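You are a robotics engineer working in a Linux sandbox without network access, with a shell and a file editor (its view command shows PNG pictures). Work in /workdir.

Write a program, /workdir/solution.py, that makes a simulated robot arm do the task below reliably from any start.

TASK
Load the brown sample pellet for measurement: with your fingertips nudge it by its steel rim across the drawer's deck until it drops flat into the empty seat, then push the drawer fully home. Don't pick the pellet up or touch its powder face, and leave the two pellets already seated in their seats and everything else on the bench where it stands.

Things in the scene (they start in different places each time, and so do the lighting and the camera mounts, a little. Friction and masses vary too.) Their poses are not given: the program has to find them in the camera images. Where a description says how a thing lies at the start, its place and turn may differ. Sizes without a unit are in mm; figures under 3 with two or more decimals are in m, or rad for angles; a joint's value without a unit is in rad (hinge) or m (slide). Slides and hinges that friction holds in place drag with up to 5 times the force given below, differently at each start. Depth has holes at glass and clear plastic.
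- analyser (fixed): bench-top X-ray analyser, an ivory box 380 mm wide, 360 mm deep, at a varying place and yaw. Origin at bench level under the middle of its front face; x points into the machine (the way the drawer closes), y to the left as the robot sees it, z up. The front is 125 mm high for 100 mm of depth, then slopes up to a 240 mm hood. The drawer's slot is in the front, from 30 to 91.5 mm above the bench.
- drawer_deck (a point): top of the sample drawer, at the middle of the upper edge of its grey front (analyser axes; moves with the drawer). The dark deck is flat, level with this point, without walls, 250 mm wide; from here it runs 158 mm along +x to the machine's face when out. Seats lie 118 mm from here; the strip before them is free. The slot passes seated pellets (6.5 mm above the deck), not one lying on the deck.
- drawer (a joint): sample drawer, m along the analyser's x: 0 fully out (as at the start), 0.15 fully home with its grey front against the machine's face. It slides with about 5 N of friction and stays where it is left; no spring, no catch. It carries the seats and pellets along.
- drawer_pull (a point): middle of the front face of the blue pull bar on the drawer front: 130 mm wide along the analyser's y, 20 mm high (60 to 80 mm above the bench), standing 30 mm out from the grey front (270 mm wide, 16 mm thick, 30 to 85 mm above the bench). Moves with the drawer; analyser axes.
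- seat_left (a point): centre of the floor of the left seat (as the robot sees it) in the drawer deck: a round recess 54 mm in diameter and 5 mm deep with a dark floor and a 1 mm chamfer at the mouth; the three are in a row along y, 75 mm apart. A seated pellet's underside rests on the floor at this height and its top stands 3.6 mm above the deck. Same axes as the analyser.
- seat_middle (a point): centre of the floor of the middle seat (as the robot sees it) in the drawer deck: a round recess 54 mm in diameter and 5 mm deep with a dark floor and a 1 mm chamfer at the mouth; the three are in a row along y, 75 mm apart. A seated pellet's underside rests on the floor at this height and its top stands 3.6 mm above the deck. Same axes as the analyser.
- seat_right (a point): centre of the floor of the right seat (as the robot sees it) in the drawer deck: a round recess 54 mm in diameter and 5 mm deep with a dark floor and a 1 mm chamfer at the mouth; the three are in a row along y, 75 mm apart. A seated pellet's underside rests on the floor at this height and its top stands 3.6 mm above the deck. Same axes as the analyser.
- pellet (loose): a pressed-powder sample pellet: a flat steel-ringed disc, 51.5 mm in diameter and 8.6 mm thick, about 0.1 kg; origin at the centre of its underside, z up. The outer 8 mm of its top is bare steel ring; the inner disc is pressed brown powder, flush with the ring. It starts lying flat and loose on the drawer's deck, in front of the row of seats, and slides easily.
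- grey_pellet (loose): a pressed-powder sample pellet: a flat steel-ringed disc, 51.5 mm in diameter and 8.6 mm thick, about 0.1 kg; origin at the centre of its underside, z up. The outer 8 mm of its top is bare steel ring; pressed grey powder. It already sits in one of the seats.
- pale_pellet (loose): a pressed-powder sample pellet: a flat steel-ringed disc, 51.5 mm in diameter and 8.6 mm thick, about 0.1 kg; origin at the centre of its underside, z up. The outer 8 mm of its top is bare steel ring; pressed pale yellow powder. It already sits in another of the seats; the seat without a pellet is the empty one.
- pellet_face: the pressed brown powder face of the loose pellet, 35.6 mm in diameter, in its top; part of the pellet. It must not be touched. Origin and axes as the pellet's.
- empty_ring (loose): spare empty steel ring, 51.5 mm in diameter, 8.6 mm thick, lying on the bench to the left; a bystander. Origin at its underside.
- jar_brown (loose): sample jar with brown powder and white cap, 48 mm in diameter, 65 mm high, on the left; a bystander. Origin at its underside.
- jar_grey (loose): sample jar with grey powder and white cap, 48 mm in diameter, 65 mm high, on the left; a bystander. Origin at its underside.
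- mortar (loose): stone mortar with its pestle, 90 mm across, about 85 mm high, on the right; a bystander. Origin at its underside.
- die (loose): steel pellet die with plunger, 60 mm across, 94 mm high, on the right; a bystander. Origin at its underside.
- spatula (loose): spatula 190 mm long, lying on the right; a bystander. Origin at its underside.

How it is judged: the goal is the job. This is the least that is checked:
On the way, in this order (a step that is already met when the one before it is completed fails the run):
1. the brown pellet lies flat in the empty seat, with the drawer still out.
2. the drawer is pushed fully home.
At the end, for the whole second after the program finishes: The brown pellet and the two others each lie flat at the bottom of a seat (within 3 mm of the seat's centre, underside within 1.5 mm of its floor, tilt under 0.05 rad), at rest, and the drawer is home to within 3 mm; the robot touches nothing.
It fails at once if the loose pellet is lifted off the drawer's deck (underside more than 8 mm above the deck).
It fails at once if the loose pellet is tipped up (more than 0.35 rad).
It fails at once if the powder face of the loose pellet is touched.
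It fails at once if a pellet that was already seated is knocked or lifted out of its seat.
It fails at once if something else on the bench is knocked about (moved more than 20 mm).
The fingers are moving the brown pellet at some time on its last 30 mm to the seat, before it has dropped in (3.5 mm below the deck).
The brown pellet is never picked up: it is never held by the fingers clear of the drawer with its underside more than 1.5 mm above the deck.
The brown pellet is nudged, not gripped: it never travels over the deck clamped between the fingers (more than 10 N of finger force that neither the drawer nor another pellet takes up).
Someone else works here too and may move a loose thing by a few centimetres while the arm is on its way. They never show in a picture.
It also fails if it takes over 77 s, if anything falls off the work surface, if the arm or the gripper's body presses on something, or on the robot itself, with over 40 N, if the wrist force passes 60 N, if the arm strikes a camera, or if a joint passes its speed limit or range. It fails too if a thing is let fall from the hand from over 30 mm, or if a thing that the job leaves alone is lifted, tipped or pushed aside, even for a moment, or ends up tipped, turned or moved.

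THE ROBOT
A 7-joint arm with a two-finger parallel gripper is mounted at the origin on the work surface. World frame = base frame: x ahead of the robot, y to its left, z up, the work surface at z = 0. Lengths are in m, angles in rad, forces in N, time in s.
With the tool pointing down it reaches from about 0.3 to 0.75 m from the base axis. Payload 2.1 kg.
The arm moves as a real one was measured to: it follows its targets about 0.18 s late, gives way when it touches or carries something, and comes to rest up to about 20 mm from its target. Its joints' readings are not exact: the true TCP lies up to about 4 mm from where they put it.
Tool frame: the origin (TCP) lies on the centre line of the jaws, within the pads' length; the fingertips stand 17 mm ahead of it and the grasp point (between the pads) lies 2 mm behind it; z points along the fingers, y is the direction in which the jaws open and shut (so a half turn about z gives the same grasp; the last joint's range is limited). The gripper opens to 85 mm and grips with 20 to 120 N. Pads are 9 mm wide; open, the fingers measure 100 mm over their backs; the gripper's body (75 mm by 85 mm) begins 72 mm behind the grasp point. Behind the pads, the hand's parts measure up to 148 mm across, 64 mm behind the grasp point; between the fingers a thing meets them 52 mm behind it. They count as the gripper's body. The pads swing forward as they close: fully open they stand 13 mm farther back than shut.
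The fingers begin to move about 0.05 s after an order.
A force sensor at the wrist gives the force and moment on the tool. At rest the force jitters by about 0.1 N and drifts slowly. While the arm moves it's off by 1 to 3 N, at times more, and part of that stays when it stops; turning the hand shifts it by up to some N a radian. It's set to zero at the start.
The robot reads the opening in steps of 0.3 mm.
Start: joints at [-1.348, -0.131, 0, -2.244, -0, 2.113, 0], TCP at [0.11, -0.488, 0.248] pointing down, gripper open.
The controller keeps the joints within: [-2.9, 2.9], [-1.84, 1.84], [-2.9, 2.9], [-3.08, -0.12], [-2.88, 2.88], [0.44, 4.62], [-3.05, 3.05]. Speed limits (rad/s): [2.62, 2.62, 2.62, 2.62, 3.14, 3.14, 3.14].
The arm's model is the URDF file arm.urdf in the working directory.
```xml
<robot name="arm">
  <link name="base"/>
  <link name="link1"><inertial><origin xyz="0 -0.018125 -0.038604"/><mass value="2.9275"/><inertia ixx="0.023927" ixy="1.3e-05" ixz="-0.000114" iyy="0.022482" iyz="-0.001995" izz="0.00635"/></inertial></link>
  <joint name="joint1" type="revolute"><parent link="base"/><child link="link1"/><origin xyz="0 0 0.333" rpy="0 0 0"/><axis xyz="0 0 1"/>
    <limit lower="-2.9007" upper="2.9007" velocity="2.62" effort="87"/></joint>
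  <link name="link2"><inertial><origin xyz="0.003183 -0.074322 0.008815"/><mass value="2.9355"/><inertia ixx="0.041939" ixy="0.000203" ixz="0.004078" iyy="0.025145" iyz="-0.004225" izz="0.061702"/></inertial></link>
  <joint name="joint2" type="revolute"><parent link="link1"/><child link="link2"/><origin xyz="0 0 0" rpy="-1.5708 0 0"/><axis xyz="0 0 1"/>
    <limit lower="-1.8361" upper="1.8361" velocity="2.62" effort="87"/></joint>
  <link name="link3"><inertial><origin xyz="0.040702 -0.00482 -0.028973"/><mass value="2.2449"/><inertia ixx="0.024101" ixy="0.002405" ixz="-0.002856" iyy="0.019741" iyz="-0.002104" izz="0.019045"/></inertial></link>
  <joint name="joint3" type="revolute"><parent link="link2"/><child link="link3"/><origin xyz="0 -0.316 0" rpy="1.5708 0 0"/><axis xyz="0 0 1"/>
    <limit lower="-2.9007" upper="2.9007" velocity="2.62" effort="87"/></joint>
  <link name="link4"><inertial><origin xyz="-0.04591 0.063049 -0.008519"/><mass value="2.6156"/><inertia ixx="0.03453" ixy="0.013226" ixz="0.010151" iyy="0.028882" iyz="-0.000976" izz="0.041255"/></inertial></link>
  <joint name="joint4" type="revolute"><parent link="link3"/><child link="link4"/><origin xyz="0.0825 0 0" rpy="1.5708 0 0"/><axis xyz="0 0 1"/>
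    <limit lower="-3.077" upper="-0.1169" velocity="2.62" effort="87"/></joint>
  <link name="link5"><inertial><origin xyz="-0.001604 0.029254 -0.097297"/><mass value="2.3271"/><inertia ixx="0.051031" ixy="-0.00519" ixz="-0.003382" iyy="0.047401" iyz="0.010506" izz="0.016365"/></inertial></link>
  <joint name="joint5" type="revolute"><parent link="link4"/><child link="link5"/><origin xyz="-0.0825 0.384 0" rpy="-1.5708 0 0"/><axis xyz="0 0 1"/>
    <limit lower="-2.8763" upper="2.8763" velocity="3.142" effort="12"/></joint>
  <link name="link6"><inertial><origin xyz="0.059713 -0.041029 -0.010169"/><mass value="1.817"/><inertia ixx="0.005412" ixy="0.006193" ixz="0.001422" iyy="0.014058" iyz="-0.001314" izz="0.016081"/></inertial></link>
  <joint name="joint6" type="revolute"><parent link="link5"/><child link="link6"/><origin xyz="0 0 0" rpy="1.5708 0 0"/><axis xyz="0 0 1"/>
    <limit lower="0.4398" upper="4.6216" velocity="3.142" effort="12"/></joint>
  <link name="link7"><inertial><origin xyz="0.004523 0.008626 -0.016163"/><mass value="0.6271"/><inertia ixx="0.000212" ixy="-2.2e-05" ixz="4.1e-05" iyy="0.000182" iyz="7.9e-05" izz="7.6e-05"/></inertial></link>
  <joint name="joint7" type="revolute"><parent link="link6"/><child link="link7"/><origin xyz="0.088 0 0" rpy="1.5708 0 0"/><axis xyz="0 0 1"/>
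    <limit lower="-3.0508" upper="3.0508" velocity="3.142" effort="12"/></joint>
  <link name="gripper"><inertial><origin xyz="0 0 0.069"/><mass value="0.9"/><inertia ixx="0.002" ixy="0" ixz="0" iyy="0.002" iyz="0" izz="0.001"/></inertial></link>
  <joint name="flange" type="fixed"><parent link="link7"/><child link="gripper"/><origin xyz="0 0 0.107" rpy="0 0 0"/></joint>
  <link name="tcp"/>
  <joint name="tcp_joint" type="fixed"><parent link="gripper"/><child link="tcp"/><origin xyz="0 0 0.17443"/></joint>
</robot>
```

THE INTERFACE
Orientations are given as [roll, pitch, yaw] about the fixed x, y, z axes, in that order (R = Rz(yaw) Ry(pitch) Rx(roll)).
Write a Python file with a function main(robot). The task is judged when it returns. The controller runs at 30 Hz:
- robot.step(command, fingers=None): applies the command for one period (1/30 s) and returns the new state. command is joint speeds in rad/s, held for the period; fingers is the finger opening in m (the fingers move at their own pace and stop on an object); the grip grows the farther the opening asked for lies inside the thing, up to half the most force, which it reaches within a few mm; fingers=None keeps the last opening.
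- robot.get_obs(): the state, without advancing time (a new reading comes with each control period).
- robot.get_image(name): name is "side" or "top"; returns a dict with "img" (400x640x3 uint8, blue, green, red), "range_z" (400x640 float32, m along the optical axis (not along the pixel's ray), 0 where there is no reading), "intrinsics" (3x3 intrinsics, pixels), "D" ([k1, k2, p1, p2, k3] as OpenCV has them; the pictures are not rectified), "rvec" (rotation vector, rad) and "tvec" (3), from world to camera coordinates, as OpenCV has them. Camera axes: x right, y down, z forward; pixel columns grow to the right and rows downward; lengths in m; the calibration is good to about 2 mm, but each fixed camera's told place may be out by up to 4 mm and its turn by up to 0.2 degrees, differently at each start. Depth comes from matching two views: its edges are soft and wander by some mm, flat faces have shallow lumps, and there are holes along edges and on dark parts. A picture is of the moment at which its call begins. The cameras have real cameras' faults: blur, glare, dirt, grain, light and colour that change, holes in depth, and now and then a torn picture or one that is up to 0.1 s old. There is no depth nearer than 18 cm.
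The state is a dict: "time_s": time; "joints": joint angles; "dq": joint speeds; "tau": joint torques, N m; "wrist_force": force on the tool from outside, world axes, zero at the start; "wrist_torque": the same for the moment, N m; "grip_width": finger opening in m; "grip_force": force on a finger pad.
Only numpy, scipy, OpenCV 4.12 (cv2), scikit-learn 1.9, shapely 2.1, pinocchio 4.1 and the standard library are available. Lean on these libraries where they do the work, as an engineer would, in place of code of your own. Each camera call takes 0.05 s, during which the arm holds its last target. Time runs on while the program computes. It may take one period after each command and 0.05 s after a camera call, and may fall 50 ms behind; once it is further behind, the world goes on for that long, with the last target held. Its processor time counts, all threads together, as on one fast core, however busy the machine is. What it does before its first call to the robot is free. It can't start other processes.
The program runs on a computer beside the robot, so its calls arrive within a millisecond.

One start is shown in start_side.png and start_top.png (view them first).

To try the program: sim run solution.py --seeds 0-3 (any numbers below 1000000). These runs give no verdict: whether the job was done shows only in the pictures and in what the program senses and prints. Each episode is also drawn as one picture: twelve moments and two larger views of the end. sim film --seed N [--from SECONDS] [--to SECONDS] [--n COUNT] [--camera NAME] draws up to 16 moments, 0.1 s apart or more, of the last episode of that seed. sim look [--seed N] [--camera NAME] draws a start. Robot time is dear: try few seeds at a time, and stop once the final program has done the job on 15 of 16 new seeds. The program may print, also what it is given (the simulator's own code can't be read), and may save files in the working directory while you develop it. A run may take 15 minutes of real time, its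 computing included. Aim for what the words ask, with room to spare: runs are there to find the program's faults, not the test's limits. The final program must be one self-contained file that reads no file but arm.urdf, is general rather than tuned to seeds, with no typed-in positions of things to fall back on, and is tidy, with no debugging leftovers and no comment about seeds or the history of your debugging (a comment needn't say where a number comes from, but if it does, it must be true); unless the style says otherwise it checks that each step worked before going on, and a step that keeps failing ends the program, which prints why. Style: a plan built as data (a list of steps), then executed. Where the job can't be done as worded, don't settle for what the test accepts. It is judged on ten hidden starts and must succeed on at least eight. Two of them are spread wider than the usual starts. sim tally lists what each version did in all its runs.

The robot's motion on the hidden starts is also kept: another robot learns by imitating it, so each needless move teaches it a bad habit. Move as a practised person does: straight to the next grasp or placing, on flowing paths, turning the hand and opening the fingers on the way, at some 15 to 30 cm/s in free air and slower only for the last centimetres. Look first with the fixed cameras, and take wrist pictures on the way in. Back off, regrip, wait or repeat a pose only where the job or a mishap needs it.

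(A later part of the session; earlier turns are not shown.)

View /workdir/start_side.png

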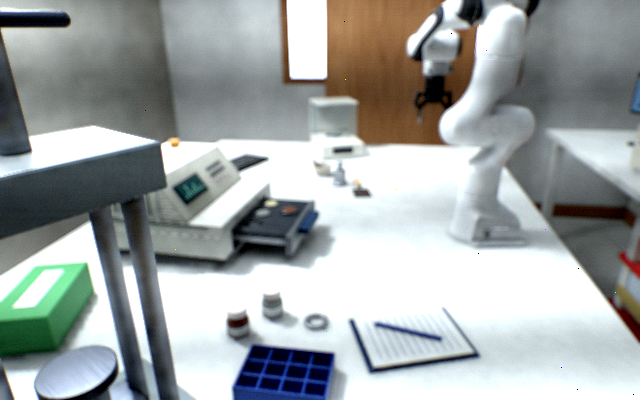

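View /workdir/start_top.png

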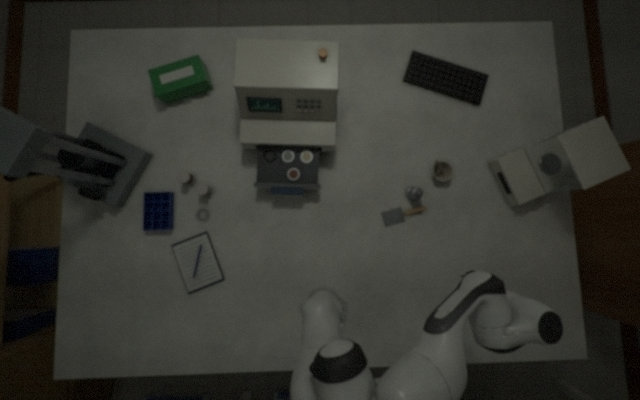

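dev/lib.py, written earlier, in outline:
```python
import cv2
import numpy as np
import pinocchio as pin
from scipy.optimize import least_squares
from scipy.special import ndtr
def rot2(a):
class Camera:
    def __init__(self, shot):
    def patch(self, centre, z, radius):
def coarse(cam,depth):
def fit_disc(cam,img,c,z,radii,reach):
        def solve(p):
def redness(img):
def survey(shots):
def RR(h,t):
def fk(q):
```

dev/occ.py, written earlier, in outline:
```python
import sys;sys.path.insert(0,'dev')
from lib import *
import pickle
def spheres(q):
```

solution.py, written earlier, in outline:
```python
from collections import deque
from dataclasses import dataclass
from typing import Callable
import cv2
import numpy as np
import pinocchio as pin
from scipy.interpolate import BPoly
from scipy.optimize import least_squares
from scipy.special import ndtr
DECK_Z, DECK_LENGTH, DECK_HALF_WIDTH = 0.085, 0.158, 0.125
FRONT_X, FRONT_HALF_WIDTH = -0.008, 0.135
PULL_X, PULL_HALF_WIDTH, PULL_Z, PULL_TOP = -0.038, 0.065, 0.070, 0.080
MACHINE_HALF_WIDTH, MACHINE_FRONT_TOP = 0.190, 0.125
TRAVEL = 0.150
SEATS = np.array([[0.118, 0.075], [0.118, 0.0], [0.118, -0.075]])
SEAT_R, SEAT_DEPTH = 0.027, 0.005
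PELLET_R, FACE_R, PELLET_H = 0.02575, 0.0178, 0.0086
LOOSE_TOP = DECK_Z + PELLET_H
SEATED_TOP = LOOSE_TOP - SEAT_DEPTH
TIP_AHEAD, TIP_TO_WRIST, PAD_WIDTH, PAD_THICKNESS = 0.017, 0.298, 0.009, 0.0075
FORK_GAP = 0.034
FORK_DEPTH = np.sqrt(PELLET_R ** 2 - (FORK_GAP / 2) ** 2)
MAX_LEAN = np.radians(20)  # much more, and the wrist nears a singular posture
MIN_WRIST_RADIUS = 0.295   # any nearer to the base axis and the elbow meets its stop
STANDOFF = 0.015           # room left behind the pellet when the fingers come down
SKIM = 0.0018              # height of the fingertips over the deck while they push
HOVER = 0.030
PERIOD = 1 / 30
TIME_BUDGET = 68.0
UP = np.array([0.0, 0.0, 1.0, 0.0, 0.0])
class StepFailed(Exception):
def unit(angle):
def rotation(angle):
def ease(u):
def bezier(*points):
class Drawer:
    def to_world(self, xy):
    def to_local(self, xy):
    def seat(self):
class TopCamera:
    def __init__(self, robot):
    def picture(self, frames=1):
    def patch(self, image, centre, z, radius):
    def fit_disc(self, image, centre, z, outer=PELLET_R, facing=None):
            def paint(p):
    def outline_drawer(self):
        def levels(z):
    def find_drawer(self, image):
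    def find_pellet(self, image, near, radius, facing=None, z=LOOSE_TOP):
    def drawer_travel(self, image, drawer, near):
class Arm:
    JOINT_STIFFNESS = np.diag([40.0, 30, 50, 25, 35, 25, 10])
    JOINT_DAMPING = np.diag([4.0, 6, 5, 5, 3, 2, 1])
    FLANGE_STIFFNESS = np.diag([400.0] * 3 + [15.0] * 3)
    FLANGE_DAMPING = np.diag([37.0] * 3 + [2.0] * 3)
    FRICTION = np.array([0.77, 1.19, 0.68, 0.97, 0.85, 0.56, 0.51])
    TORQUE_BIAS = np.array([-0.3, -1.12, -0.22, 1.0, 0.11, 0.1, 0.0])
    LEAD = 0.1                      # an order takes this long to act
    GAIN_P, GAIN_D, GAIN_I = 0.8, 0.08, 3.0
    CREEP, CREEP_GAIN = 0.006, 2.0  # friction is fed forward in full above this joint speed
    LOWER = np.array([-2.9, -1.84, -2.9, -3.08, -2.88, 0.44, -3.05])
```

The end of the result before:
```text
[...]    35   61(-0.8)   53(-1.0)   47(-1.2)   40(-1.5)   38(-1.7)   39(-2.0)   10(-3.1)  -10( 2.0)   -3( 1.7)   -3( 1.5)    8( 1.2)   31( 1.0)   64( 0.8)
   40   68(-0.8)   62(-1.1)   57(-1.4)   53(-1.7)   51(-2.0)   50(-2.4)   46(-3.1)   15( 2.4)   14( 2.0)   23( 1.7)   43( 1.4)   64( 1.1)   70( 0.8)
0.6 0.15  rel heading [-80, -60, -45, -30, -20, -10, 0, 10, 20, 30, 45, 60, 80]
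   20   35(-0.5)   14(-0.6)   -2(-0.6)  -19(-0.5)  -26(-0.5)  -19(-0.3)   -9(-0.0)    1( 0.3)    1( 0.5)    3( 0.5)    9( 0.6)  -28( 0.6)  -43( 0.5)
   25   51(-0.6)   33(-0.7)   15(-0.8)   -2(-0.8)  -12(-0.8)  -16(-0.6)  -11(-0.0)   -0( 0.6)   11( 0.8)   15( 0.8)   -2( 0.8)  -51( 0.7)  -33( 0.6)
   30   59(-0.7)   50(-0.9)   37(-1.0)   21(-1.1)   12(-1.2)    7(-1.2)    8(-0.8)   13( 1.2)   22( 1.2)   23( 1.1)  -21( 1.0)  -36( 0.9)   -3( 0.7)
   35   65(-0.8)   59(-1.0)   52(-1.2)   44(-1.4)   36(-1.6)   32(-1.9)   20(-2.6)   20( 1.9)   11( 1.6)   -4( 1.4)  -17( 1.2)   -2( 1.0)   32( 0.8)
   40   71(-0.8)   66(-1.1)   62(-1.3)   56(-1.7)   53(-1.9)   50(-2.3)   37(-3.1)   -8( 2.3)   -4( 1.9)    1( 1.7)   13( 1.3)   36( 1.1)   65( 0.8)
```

```bash
cd /workdir; cat > dev/lg.py <<'E'
import sys;sys.path.insert(0,'dev')
from lib import *
import pickle
np.set_printoptions(precision=1,suppress=True,linewidth=220)
d=pickle.load(open(sys.argv[1],'rb'));o,yaw,e=d['drawer'];t0,t1,k=float(sys.argv[2]),float(sys.argv[3]),int(sys.argv[4])
def meas(q):
    p,R=fk(q);return p,np.arctan2(R[0,1],-R[1,1]),np.arcsin(R[2,0]),np.arcsin(R[2,1])
for l in [l for l in d['log'] if t0<=l['time_s']<=t1][::k]:
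    p,h,le,ro=meas(l['joints']);print('%.2f %-6s'%(l['time_s'],l['tag'][:6]),(p[:2]+l['offset']-o)@rot2(yaw)*1e3,'z %.1f want %.1f'%((p[2]-l['deck']-.0045*np.sin(le))*1e3,(l['pose'][2]-l['deck']-.0045*np.sin(l['pose'][4]))*1e3),np.degrees([h,le,ro]),'F',np.r_[l['wrist_force'][:2]@rot2(yaw),l['wrist_force'][2]],'tau6 %.1f'%l['tau'][5],'c %.2f'%abs(l['c']).max(),'w %.1f'%(l['grip_width']*1e3))
for i,tag,c,a in d['notes']:
    if c is not None and 'nudge' in tag:
        p,h,le,ro=meas(d['pics'][i]['q']);f=p[:2]+(.01934+.0045*np.cos(le))*np.array([np.cos(h),np.sin(h)]);print('%.2f'%d['pics'][i]['t'],(c-o)@rot2(yaw)*1e3,(c-f)@rot2(h)*1e3)
E
python3 dev/lg.py data/run_96391489.pkl 3.4 13.3 3
```

```text
3.41 reach  [  4.3 -41.9] z 40.2 want 36.5 [30.3 20.  -0. ] F [0.4 5.7 1.6] tau6 3.3 c 0.14 w 33.9
3.51 reach  [  4.2 -41.8] z 34.7 want 31.3 [30.4 20.  -0. ] F [-0.3  6.5  1. ] tau6 3.2 c 0.24 w 33.9
3.66 touch  [  4.  -41.7] z 27.7 want 25.3 [30.3 20.  -0. ] F [-0.2  6.   0. ] tau6 3.3 c 0.27 w 33.9
3.76 touch  [  4.3 -41.7] z 25.3 want 21.0 [30.3 20.1  0. ] F [0.3 6.3 0.7] tau6 3.2 c 0.19 w 33.9
3.86 touch  [  4.3 -41.6] z 20.5 want 16.4 [30.4 20.1 -0. ] F [-0.1  6.2  1.1] tau6 3.2 c 0.19 w 33.9
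3.96 touch  [  3.6 -41.7] z 14.3 want 11.9 [30.4 20.   0. ] F [-0.4  6.2  0.4] tau6 3.2 c 0.18 w 33.9
4.06 touch  [  3.5 -41.6] z 9.3 want 8.4 [30.4 19.9 -0. ] F [0.3 6.4 0.6] tau6 3.2 c 0.04 w 33.9
4.16 touch  [  4.  -41.7] z 6.5 want 6.5 [30.4 20.  -0. ] F [0.2 6.1 0.9] tau6 3.2 c 0.26 w 33.9
4.26 touch  [  4.  -41.8] z 5.6 want 5.1 [30.4 20.   0. ] F [-0.   5.8  1. ] tau6 3.2 c 0.10 w 33.9
4.36 touch  [  4.  -41.7] z 4.9 want 3.7 [30.4 20.  -0. ] F [-0.   6.3  1.1] tau6 3.2 c 0.06 w 33.9
4.46 touch  [  4.  -41.7] z 3.6 want 2.3 [30.4 20.   0. ] F [-0.3  5.8  1.2] tau6 3.2 c 0.07 w 33.9
4.56 touch  [  3.7 -41.5] z 1.9 want 0.9 [30.4 20.   0. ] F [0.1 6.1 1. ] tau6 3.2 c 0.08 w 33.9
4.66 touch  [  3.6 -41.5] z 0.3 want -0.5 [30.4 20.  -0. ] F [-0.1  5.8  1.2] tau6 3.2 c 0.05 w 33.9
4.76 nudge  [  3.8 -41.6] z 0.0 want 0.8 [30.4 20.1 -0. ] F [-4.6  7.   6.2] tau6 3.2 c 0.94 w 33.9
4.86 nudge  [  4.2 -41.5] z 0.9 want 1.8 [30.4 20.   0. ] F [-0.3  6.1  1.2] tau6 2.1 c 0.86 w 33.9
4.96 nudge  [  6.8 -40.9] z 2.2 want 1.8 [30.4 19.9  0.1] F [-0.7  5.3  1.2] tau6 3.0 c 0.18 w 33.9
5.06 nudge  [ 11.1 -39. ] z 2.3 want 1.8 [30.5 20.   0. ] F [-0.6  6.3  1.3] tau6 3.3 c 0.18 w 33.9
5.16 nudge  [ 15.7 -37.4] z 1.8 want 1.8 [30.4 20.   0. ] F [-0.4  5.6  1.7] tau6 3.2 c 0.10 w 33.9
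5.26 nudge  [ 20.4 -36.1] z 1.5 want 1.8 [30.4 20.   0. ] F [-0.3  6.5  0.8] tau6 3.2 c 0.13 w 33.9
5.36 nudge  [ 25.4 -34.1] z 1.7 want 1.8 [30.4 20.  -0. ] F [-0.3  5.4  1.2] tau6 3.2 c 0.13 w 33.9
5.51 nudge  [ 32.8 -30.4] z 1.7 want 1.8 [30.4 20.  -0. ] F [0.1 6.  1.4] tau6 3.2 c 0.34 w 33.9
5.61 nudge  [ 37.5 -28.4] z 1.6 want 1.8 [30.4 20.  -0. ] F [-0.5  6.4  1.1] tau6 2.2 c 0.11 w 33.9
5.76 nudge  [ 43.6 -27. ] z 1.7 want 1.8 [30.4 20.   0.1] F [-0.6  6.   1.1] tau6 2.1 c 0.15 w 33.9
5.91 nudge  [ 50.6 -24.4] z 1.7 want 1.8 [30.4 20.   0.1] F [-0.5  6.7  0.8] tau6 2.2 c 0.37 w 33.9
6.01 nudge  [ 55.2 -22.3] z 1.6 want 1.8 [30.4 20.   0. ] F [-0.7  6.1  1.3] tau6 2.1 c 0.14 w 33.9
6.16 nudge  [ 61.5 -19.9] z 1.7 want 1.8 [30.4 20.   0. ] F [0.3 6.2 0.8] tau6 2.1 c 0.10 w 33.9
6.26 nudge  [ 65.4 -18.4] z 1.7 want 1.8 [30.4 20.   0. ] F [-0.5  6.5  1.4] tau6 2.2 c 0.07 w 33.9
6.41 nudge  [ 72.7 -15.7] z 1.7 want 1.8 [30.4 20.  -0. ] F [-0.1  6.4  1.7] tau6 2.2 c 0.14 w 33.9
6.56 nudge  [ 77.9 -14.5] z 1.5 want 1.8 [30.4 20.   0. ] F [0.3 6.3 1.3] tau6 2.2 c 0.23 w 33.9
6.66 nudge  [ 80.5 -13.9] z 1.6 want 1.8 [30.4 20.   0. ] F [-0.3  5.9  1.2] tau6 2.1 c 0.07 w 33.9
6.81 nudge  [ 84.5 -12.3] z 1.7 want 1.8 [30.4 20.   0. ] F [0.3 6.3 0.9] tau6 2.2 c 0.03 w 33.9
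6.91 nudge  [ 86.7 -11.5] z 1.6 want 1.8 [30.4 20.   0. ] F [-0.4  6.1  1.1] tau6 2.2 c 0.03 w 33.9
7.01 nudge  [ 88.8 -11.1] z 1.7 want 1.8 [30.4 20.   0.1] F [-0.1  5.7  1.5] tau6 2.2 c 0.04 w 33.9
7.11 nudge  [ 90.6 -10.4] z 1.8 want 1.8 [30.4 20.   0.1] F [-0.1  6.2  1.4] tau6 2.2 c 0.04 w 33.9
7.21 nudge  [92.3 -9.7] z 1.8 want 1.8 [30.4 20.   0. ] F [-0.5  5.7  1. ] tau6 2.2 c 0.03 w 33.9
7.31 nudge  [93.6 -9.1] z 1.6 want 1.8 [30.4 20.   0. ] F [-0.4  6.   1.4] tau6 2.2 c 0.03 w 33.9
7.41 nudge  [94.9 -8.7] z 1.5 want 1.8 [30.4 20.   0. ] F [-0.4  5.6  1.3] tau6 2.2 c 0.03 w 33.9
7.51 nudge  [96.  -8.4] z 1.6 want 1.8 [30.4 20.   0. ] F [-0.7  5.8  1.5] tau6 2.1 c 0.02 w 33.9
7.61 nudge  [97.  -8.1] z 1.7 want 1.8 [30.4 20.   0. ] F [-0.5  6.1  1.1] tau6 2.2 c 0.03 w 33.9
7.71 nudge  [97.9 -7.8] z 1.9 want 2.2 [30.4 20.   0. ] F [0.5 6.1 1.2] tau6 2.2 c 0.60 w 33.9
7.81 nudge  [96.8 -7.7] z 2.2 want 3.2 [30.4 20.  -0. ] F [0.5 6.3 1.4] tau6 2.2 c 0.12 w 33.9
7.91 nudge  [93.5 -8.7] z 3.4 want 4.3 [30.4 20.  -0.1] F [0.1 5.9 1.1] tau6 2.2 c 0.04 w 33.9
8.01 nudge  [ 89.6 -10.4] z 5.0 want 5.3 [30.4 20.  -0. ] F [-0.1  6.1  1.5] tau6 2.2 c 0.06 w 33.9
8.11 nudge  [ 86.3 -11.3] z 6.1 want 5.8 [30.4 20.  -0.1] F [-0.2  6.   1.3] tau6 2.2 c 0.36 w 33.9
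8.36 reach  [ 85.  -11.4] z 5.6 want 6.9 [30.4 19.9 -0.1] F [0.1 5.7 1.2] tau6 3.1 c 1.97 w 33.9
8.46 reach  [ 85.3 -11.5] z 6.7 want 12.3 [30.4 20.  -0. ] F [-0.   6.1  0. ] tau6 2.2 c 0.63 w 33.9
8.56 reach  [ 84.8 -11.5] z 13.7 want 20.5 [30.2 20.   0. ] F [0.8 6.1 0.4] tau6 2.2 c 0.84 w 33.9
8.66 reach  [ 78.  -10.9] z 23.6 want 29.3 [29.2 20.  -0.1] F [1.2 6.1 0.5] tau6 2.2 c 1.06 w 33.9
8.76 reach  [ 61.7 -10.2] z 33.4 want 36.5 [27.2 20.1 -0.1] F [2.4 5.3 1.1] tau6 3.4 c 1.06 w 33.9
8.86 reach  [36.1 -8.3] z 40.3 want 40.1 [24.2 20.1 -0.1] F [0.8 4.5 2.4] tau6 3.3 c 0.90 w 33.9
8.96 reach  [ 5.7 -5.6] z 43.0 want 38.9 [20.5 20.1 -0.1] F [-0.4  6.   1.7] tau6 3.3 c 0.58 w 33.9
9.06 reach  [-24.4  -3.1] z 40.1 want 32.8 [16.9 20.2 -0. ] F [0.7 4.9 1.3] tau6 3.3 c 1.57 w 33.9
9.16 reach  [-49.4  -1.2] z 32.1 want 23.1 [13.9 20.1 -0. ] F [-0.9  5.8  1.9] tau6 3.6 c 0.76 w 33.9
9.26 reach  [-64.3   0. ] z 22.2 want 11.6 [11.7 20.3 -0. ] F [-0.7  6.   1.4] tau6 3.6 c 1.06 w 33.9
9.36 reach  [-70.1   0.7] z 10.8 want 0.5 [10.7 20.3  0. ] F [-0.7  5.   1.5] tau6 3.5 c 1.24 w 33.9
9.46 reach  [-70.3  -0. ] z -1.9 want -8.6 [10.2 20.2  0.1] F [-0.   6.   0.1] tau6 3.5 c 0.78 w 33.9
9.56 reach  [-65.7  -1.2] z -11.9 want -14.8 [10.2 20.   0.2] F [0.9 5.6 0.9] tau6 3.4 c 0.33 w 33.9
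9.66 reach  [-59.3  -1.1] z -17.7 want -18.0 [10.3 20.   0.2] F [1.  4.8 0.8] tau6 3.4 c 0.19 w 33.9
9.76 push t [-54.5  -1.1] z -19.8 want -18.5 [10.3 20.   0.1] F [0.7 5.3 1.1] tau6 3.4 c 0.87 w 33.9
9.86 push t [-51.2  -0.9] z -19.2 want -18.5 [10.4 20.   0.1] F [0.4 4.9 1. ] tau6 2.2 c 0.21 w 33.9
9.96 push t [-47.2   0.2] z -18.0 want -18.5 [10.3 20.1  0. ] F [0.5 5.3 0.8] tau6 2.3 c 0.12 w 33.9
10.06 push t [-43.   -0.1] z -17.2 want -18.5 [10.3 20.2  0. ] F [1.  5.4 1.5] tau6 2.4 c 0.31 w 33.9
10.16 push t [-42.   -0.2] z -18.2 want -18.5 [10.2 20.  -0. ] F [-8.1  5.1 10.2] tau6 2.4 c 0.34 w 33.9
10.26 push t [-41.1  -0.2] z -18.0 want -18.5 [10.1 20.   0. ] F [-12.4   4.2   7.3] tau6 2.8 c 0.60 w 33.9
10.36 push t [-35.2  -0.3] z -17.8 want -18.5 [10.2 20.   0. ] F [-13.8   4.6   4.8] tau6 3.3 c 0.54 w 33.9
10.46 push t [-20.7  -0.3] z -17.7 want -18.5 [10.2 20.   0. ] F [-13.3   5.4   4.1] tau6 3.7 c 0.40 w 33.9
10.56 push t [-1.3 -0.3] z -17.6 want -18.5 [10.2 20.  -0. ] F [-12.1   5.1   2.5] tau6 3.8 c 0.56 w 33.9
10.66 push t [16.9 -0.3] z -17.5 want -18.5 [10.2 20.2 -0. ] F [-11.9   5.6   4.3] tau6 3.8 c 0.47 w 33.9
10.76 push t [32.3 -0.2] z -17.5 want -18.5 [10.2 20.2  0. ] F [-12.1   6.    4. ] tau6 3.8 c 0.46 w 33.9
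10.86 push t [46.1 -0.2] z -17.4 want -18.5 [10.2 20.2  0. ] F [-12.3   6.4   5.3] tau6 3.9 c 0.49 w 33.9
10.96 push t [60.1 -0.1] z -17.3 want -18.5 [10.3 20.1 -0. ] F [-12.3   6.1   6. ] tau6 4.2 c 0.22 w 33.9
11.06 push t [74.4 -0.1] z -17.3 want -18.5 [10.2 20.1  0. ] F [-12.    6.    5.3] tau6 4.2 c 0.15 w 33.9
11.16 push t [85.1 -0. ] z -17.3 want -18.5 [10.2 20.2  0. ] F [-10.7   5.5   5.1] tau6 4.0 c 0.19 w 33.9
11.26 push t [92. -0.] z -17.2 want -18.5 [10.3 20.2  0. ] F [-10.6   5.9   5.9] tau6 4.0 c 0.11 w 33.9
11.36 push t [96.  0.] z -17.2 want -18.5 [10.3 20.1  0. ] F [-10.7   6.    5.8] tau6 4.0 c 0.09 w 33.9
11.46 push t [99.  0.] z -17.2 want -18.5 [10.3 20.1  0. ] F [-11.3   5.5   6.1] tau6 4.0 c 0.07 w 33.9
11.56 push t [101.6   0.1] z -17.2 want -18.5 [10.3 20.1  0. ] F [-11.3   5.7   6.1] tau6 4.1 c 0.04 w 33.9
11.66 push t [103.7   0. ] z -17.2 want -18.5 [10.3 20.1  0. ] F [-11.5   5.3   6.3] tau6 4.0 c 0.07 w 33.9
11.76 push t [105.5   0.1] z -17.2 want -18.5 [10.3 20.1  0. ] F [-11.2   5.8   6.3] tau6 4.0 c 0.07 w 33.9
11.86 push t [107.4   0.1] z -17.2 want -18.5 [10.3 20.1  0. ] F [-11.8   5.6   6.9] tau6 3.9 c 0.06 w 33.9
11.96 push t [109.    0.1] z -17.3 want -18.5 [10.3 20.1 -0. ] F [-17.7   6.   14.7] tau6 4.1 c 0.07 w 33.9
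12.06 push t [109.    0.1] z -17.2 want -18.5 [10.3 19.9 -0.1] F [-16.6   5.6  10.5] tau6 4.4 c 0.12 w 33.9
12.16 push t [109.1   0.1] z -17.2 want -18.5 [10.3 19.8 -0.1] F [-17.9   5.3  11. ] tau6 4.6 c 0.13 w 33.9
12.26 push t [109.2   0.1] z -17.1 want -18.5 [10.3 19.7 -0.1] F [-21.2   5.   13.1] tau6 4.8 c 0.13 w 33.9
12.36 push t [109.2   0.1] z -17.1 want -17.1 [10.3 19.6 -0.2] F [-23.6   4.8  14.2] tau6 5.1 c 2.00 w 33.9
12.46 push t [108.    0.2] z -17.7 want -17.1 [10.3 19.5 -0.2] F [1.  5.1 2.3] tau6 3.6 c 0.21 w 33.9
12.56 push t [104.3   0.3] z -20.5 want -17.1 [10.4 19.5  0. ] F [1.6 5.3 1.6] tau6 3.6 c 0.26 w 33.9
12.66 push t [97.6  0.1] z -23.7 want -17.1 [10.4 19.3  0.1] F [0.5 5.2 1. ] tau6 3.8 c 0.22 w 33.9
12.76 push t [91.5 -0.1] z -23.1 want -17.1 [10.4 19.4  0.1] F [0.2 5.5 1.6] tau6 3.6 c 0.18 w 33.9
12.86 push t [85.1  0.1] z -20.8 want -17.1 [10.4 19.5  0. ] F [0.9 5.4 1.2] tau6 3.5 c 0.09 w 33.9
12.96 push t [78.4  0.3] z -19.9 want -17.1 [10.4 19.5  0. ] F [1.  5.6 1.8] tau6 3.6 c 0.07 w 33.9
13.06 push t [73.8  0.1] z -19.7 want -17.1 [10.4 19.5  0.1] F [0.2 5.5 1.2] tau6 3.6 c 0.17 w 33.9
5.39 [ 52.  -20.9] [1.8 3.1]
5.61 [ 58.4 -16.3] [0.6 6.6]
5.83 [ 61.9 -14.5] [-4.5  9.4]
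6.04 [74.  -9.9] [-3.1 10.5]
6.26 [85.7 -8. ] [-3.4 10.4]
6.47 [97.  -5.8] [-2.1 10.7]
6.69 [101.2  -5.6] [-4.2 10.6]
```

```bash
cd /workdir; cat > dev/k4.py <<'E'
import sys;sys.path.insert(0,'dev');sys.path.insert(0,'.')
from occ import *
import solution as S
np.set_printoptions(precision=1,suppress=True,linewidth=220)
def ik6(p,R,q,n):
    p=p-.017*R[:,2]
    for i in range(n):
        pin.framesForwardKinematics(model,data,q);T=data.oMf[TCP]
        e=np.r_[p-T.translation,pin.log3(R@T.rotation.T)];J=pin.computeFrameJacobian(model,data,q,TCP,pin.LOCAL_WORLD_ALIGNED);J[:,2]=0
        q=q+.6*J.T@np.linalg.solve(J@J.T+1e-4*np.eye(6),e)
    return q
rng=np.random.default_rng(0);cam=np.array([.34,.015,1.23]);best=[]
for n in range(60):
    d=S.Drawer(np.array([rng.uniform(.44,.53),rng.uniform(-.15,.15)]),rng.uniform(-.25,.25),rng.integers(3))
    r=S.plan_route(d,d.to_world([rng.uniform(.035,.055),rng.uniform(-.05,.05)]));o=[]
    for l in(20,24,28,32):
        q=np.array([0,-0.131,0,-2.244,0,2.113,0.]);ms=[];qs=[]
        for s in(0,r.length/2,r.length-.03,r.length-.012,r.length):
            x,y,h=r.at(s);q=ik6(np.array([x-.0235*np.cos(h),y-.0235*np.sin(h),.089]),RR(h,np.radians(l)),q,25 if s==0 else 12)
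            c,rr=shadow(q,cam);ms.append((np.linalg.norm(c-[x,y],axis=1)-rr).min()*1e3);qs.append(q)
        rate=(abs(np.diff(qs,axis=0)).max(1)/np.maximum(np.diff([0,r.length/2,r.length-.03,r.length-.012,r.length]),.005)).max()
        o.append((ms[0],ms[1],ms[2],ms[3],rate))
    o=np.array(o);ok=o[:,4]<20;ok[0]=True;best.append(np.max(o[ok][:,2:4].max(1)))
    print('%.2f %5.2f'%tuple(d.seat),np.degrees(r.rows[[0,-1],2]-np.arctan2(d.seat[1],d.seat[0])).astype(int),' | '.join(' '.join('%3.0f'%v for v in x) for x in o))
print(np.sort(best))
E
python3 dev/k4.py
```

```text
0.63 -0.02 [15 15]  13   9   8   6   3 |  22  18  17  15   3 |  31  27  26  25   4 |   6  17  19  27   4
0.61  0.15 [21 21]   9   5   4   2   3 |  18  15  14  12   3 |  28  23  22  20   3 |  13  22  25  31   3
0.54  0.01 [-79 -40]  42  13  -6 -12   7 |  53  32  13   7   6 |  60  48  32  26   5 |  68  56  48  45   6
0.60 -0.14 [-13 -13]   7   5   3   1   3 |  13   9   8   7   3 |  25  18  16  13   4 |  37  32  29  26   4
0.62 -0.02 [-79  -9]  35 -12 -11  -1  17 |  50   7  -8  -2  18 |  58  26   7   8  14 |  65  45  25  24   9
0.62  0.06 [26 26]  15  11   9   8   3 |  24  20  19  17   3 |  20  29  28  26   3 |   3   5   6  10   3
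0.62 -0.00 [-38 -38] -15 -23 -25 -28   2 |   4  -5  -7 -11   2 |  24  15  13   8   2 |  43  34  32  28   2
0.59  0.01 [6 6]  13  10  10   8   3 |  21  17  16  15   4 |  33  28  27  25   7 |  41  38  37  35   7
0.58  0.03 [-74 -35]  39   7 -15 -22   8 |  52  26   4  -3   7 |  59  44  23  17   5 |  67  53  42  36   6
0.63 -0.06 [37 27]  13  17  15  12   6 |   1  20  24  21   6 |  -4   3  10  20   5 |   7  -3  -3  -0   3
0.58 -0.07 [-23 -13]  -2  -3  -0   2   7 |  12   5   5   5   7 |  30  20  18  16   6 |  44  37  34  32   4
0.57 -0.04 [43 33]  -5  15  21  18   5 |  -7   2  12  21   4 |   6  -3  -0   4   3 |  30   9   3  -0   3
0.58  0.12 [-47 -47]  14   5   3  -1   2 |  32  23  20  16   2 |  48  41  38  34   2 |  56  52  51  49   2
0.60  0.21 [21 10]   7   2   1  -2   8 |  12   1  -3  -6   9 |  23  10   5   0   8 |  16  25  20  15   6
0.65  0.06 [-64 -33]  25  -3 -17 -22   9 |  42  13  -4 -13   8 |  52  30  14   6   6 |  60  48  33  25   6
0.64 -0.09 [-57  -7]   4 -24   2  -1  15 |  22 -10  -0   6  16 |  41   9   8  12  15 |  52  28  23  24   9
0.58  0.02 [-54 -15]  19  -9 -15 -12  11 |  39  10  -2  -4  10 |  51  29  16  13   7 |  59  47  35  31   7
0.63  0.04 [-96 -36]  54  20 -13 -22  10 |  62  37   3  -8   9 |  67  50  21  11   8 |  71  58  39  30   8
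0.62 -0.10 [-38 -27] -23 -21 -17 -12   7 |  -4 -14 -15 -15   6 |  15   4   2  -1   5 |  35  24  21  17   3
0.62 -0.07 [-42 -13]  -7 -17  -5   0  11 |  12  -5  -4  -2  10 |  31  13   9   8   8 |  47  31  25  23   5
0.60 -0.05 [69 40] -16 -32 -11   6   8 |  13 -21 -17  -5   7 |  43   1 -11 -11   6 |  65  28   8  -2   6
0.63 -0.04 [72 41]  -7 -38 -10   5   7 |  22 -23 -18  -6   6 |  52   1 -15 -13   5 |  65  28   1  -6   5
0.60  0.07 [-71 -32]  41   8 -17 -24   8 |  53  26   2  -6   7 |  60  44  21  14   5 |  67  54  40  33   6
0.59 -0.05 [44 25]  -9  22  18  14   8 |  -9  11  26  23   7 |   5  -0  11  23   5 |  30   5   0   1   5
0.63  0.01 [-17 -17] -15 -15 -14 -12   3 |  -4 -10 -11 -13   3 |  13   6   5   1   4 |  32  24  23  20   4
0.64 -0.04 [-21 -21] -17 -15 -13 -11   3 |  -6 -13 -14 -16   3 |  11   3   1  -3   3 |  30  21  19  15   3
0.58 -0.08 [-36  -5]  -9  -5   3   6  18 |   8   3   7  11  19 |  27  18  19  21  14 |  44  35  35  34   9
0.64 -0.08 [39 29]  -6  16  16  13   5 | -11   5  18  22   5 |  -3  -5   3  11   4 |  17  -2  -5  -3   3
0.60  0.01 [-13 -13]  -8 -10 -10 -10   3 |   5  -1  -2  -5   3 |  22  15  14  10   4 |  40  33  31  28   4
0.59  0.05 [31 21]  18  13  11   9   7 |  26  22  21  18   7 |   8  26  30  27   5 |   3   4   7  14   3
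0.58 -0.05 [27 27]  21  18  17  15   3 |  30  26  26  24   3 |  12  15  16  19   3 |   7   1   1   0   2
0.63 -0.15 [-76 -16]  16 -29  -3  -5  15 |  33 -12  -9   0  14 |  49   7  -1   4  11 |  56  27  15  16   9
0.63  0.09 [-32 -22] -12 -25 -28 -26   7 |   6  -8 -12 -18   7 |  25  11   7   1   5 |  44  30  27  21   4
0.58 -0.01 [-32 -21]  -4 -14 -15 -14   6 |  15   3  -1  -4   6 |  34  21  16  13   4 |  48  40  35  31   3
0.64 -0.05 [-50 -19]  -6 -31 -17  -9  11 |  13 -12 -17 -14  10 |  31   8   0  -2   8 |  48  27  19  15   6
0.56  0.22 [10 10] -11 -10  -9  -6   3 |  -0  -8 -10 -11   4 |  16   7   3   0   5 |  23  24  21  17   5
0.64 -0.06 [-32 -32] -24 -26 -24 -20   3 |  -6 -15 -18 -22   2 |  13   4   1  -3   3 |  33  23  21  17   2
0.59  0.13 [44 35]  -3  14  10   8   4 | -16   8  20  17   4 | -17  -8   4  12   3 |   1 -11  -9  -6   3
0.62 -0.18 [-13 -13]   4  -0  -2  -5   3 |  11  10   9   7   3 |  19  15  14  12   4 |  33  26  25  22   5
0.59  0.19 [18  8]   5   1  -1  -2   9 |  10   1  -2  -6  11 |  22  11   8   3  10 |  21  26  23  18   6
0.65 -0.06 [47 28] -22  10  15  11   8 | -20  -1  16  20   8 |  -4  -9   2  16   6 |  20  -4  -6  -1   5
0.60 -0.02 [41 31]  -1  20  17  15   5 |  -8   7  18  24   5 |  -2  -3   2  10   4 |  18   1  -2  -3   3
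0.59  0.09 [67 27] -44  -4  12   9  10 | -15 -17  21  18   8 |  15 -19  15  27   6 |  46  -3  -2   7   6
0.61  0.10 [24 24]  14   9   8   6   3 |  23  18  17  15   3 |  28  28  26  25   3 |   5   9  12  16   3
0.63  0.01 [-22 -22] -19 -22 -22 -20   3 |  -2 -11 -13 -17   3 |  17   7   5   1   3 |  36  27  24  20   3
0.56  0.09 [-45 -45]  12   2  -1  -5   2 |  31  21  17  13   2 |  48  39  36  32   2 |  56  51  50  48   2
0.63  0.07 [25 25]  15  10   8   6   3 |  24  19  17  15   3 |  20  28  26  24   3 |   3   6   9  14   3
0.62  0.00 [-40 -30] -11 -25 -29 -29   6 |   8  -6 -10 -15   5 |  27  14  10   5   4 |  46  33  30  24   3
0.59 -0.02 [37 37]  14  21  19  17   2 |   2   7   9  12   2 |  -0  -3  -3  -2   2 |  14   2  -1  -4   2
0.64  0.16 [7 7]  -3   0  -0  -3   3 |   0  -3  -3  -3   3 |  12   6   4   2   6 |  29  21  19  15   7
0.65  0.17 [53 14] -25   5  -1  -7  15 | -41  14   9   7  14 | -37  16  19  10  13 | -14  -4  28  20   9
0.62  0.05 [-72 -22]  35  -3 -28 -25  13 |  50  15  -9 -17  11 |  57  33  10   3   9 |  64  49  30  22   8
0.59  0.01 [-22 -22]  -9 -16 -17 -18   3 |   8  -1  -3  -7   3 |  26  17  15  11   3 |  44  36  33  29   3
0.60  0.05 [62 12] -38  18   9   6  14 | -11   3  19  16  13 |  18  -7  28  25  10 |  49  -1  16  32   8
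0.64  0.07 [35 35]  16  12  11   9   3 |   9  17  20  18   2 |  -5   1   3   7   2 |  -7  -9  -9  -8   2
0.63 -0.03 [-55 -15]   7 -25 -13  -6  12 |  25  -5 -11  -8  11 |  44  14   4   3   9 |  53  34  22  19   6
0.66  0.01 [60 21] -43   6  10   5  12 | -21  -6  18  14  11 |   6 -14  21  23   9 |  35  -8   1  19   7
0.61 -0.10 [37 37]   4  10  11  14   2 |  -4  -1   1   3   2 |  -2  -6  -6  -6   2 |  15   4   1  -2   2
0.64  0.02 [-25 -15] -20 -20 -17 -12   7 |  -2 -11 -13 -14   8 |  17   6   4   0   7 |  36  25  22  18   5
0.59 -0.16 [-17  -7]   6   5   4   2   8 |  12  13  13  12  10 |  24  21  22  21  10 |  37  33  32  30   7
[ 4.6  7.9 14.  16.1 18.8 18.9 19.3 19.3 19.5 19.6 19.7 19.8 20.6 20.7 20.8 20.9 21.8 22.1 22.3 23.2 23.4 23.5 23.6 23.6 23.9 24.2 24.8 24.9 25.1 25.6 26.2 26.3 26.3 26.5 27.1 27.2 27.7 28.1 29.  29.5 29.6 29.6 30.7
 31.4 31.7 31.9 32.  33.  33.3 34.1 34.5 34.7 34.9 37.2 39.3 39.9 42.4 47.7 50.  51. ]
```

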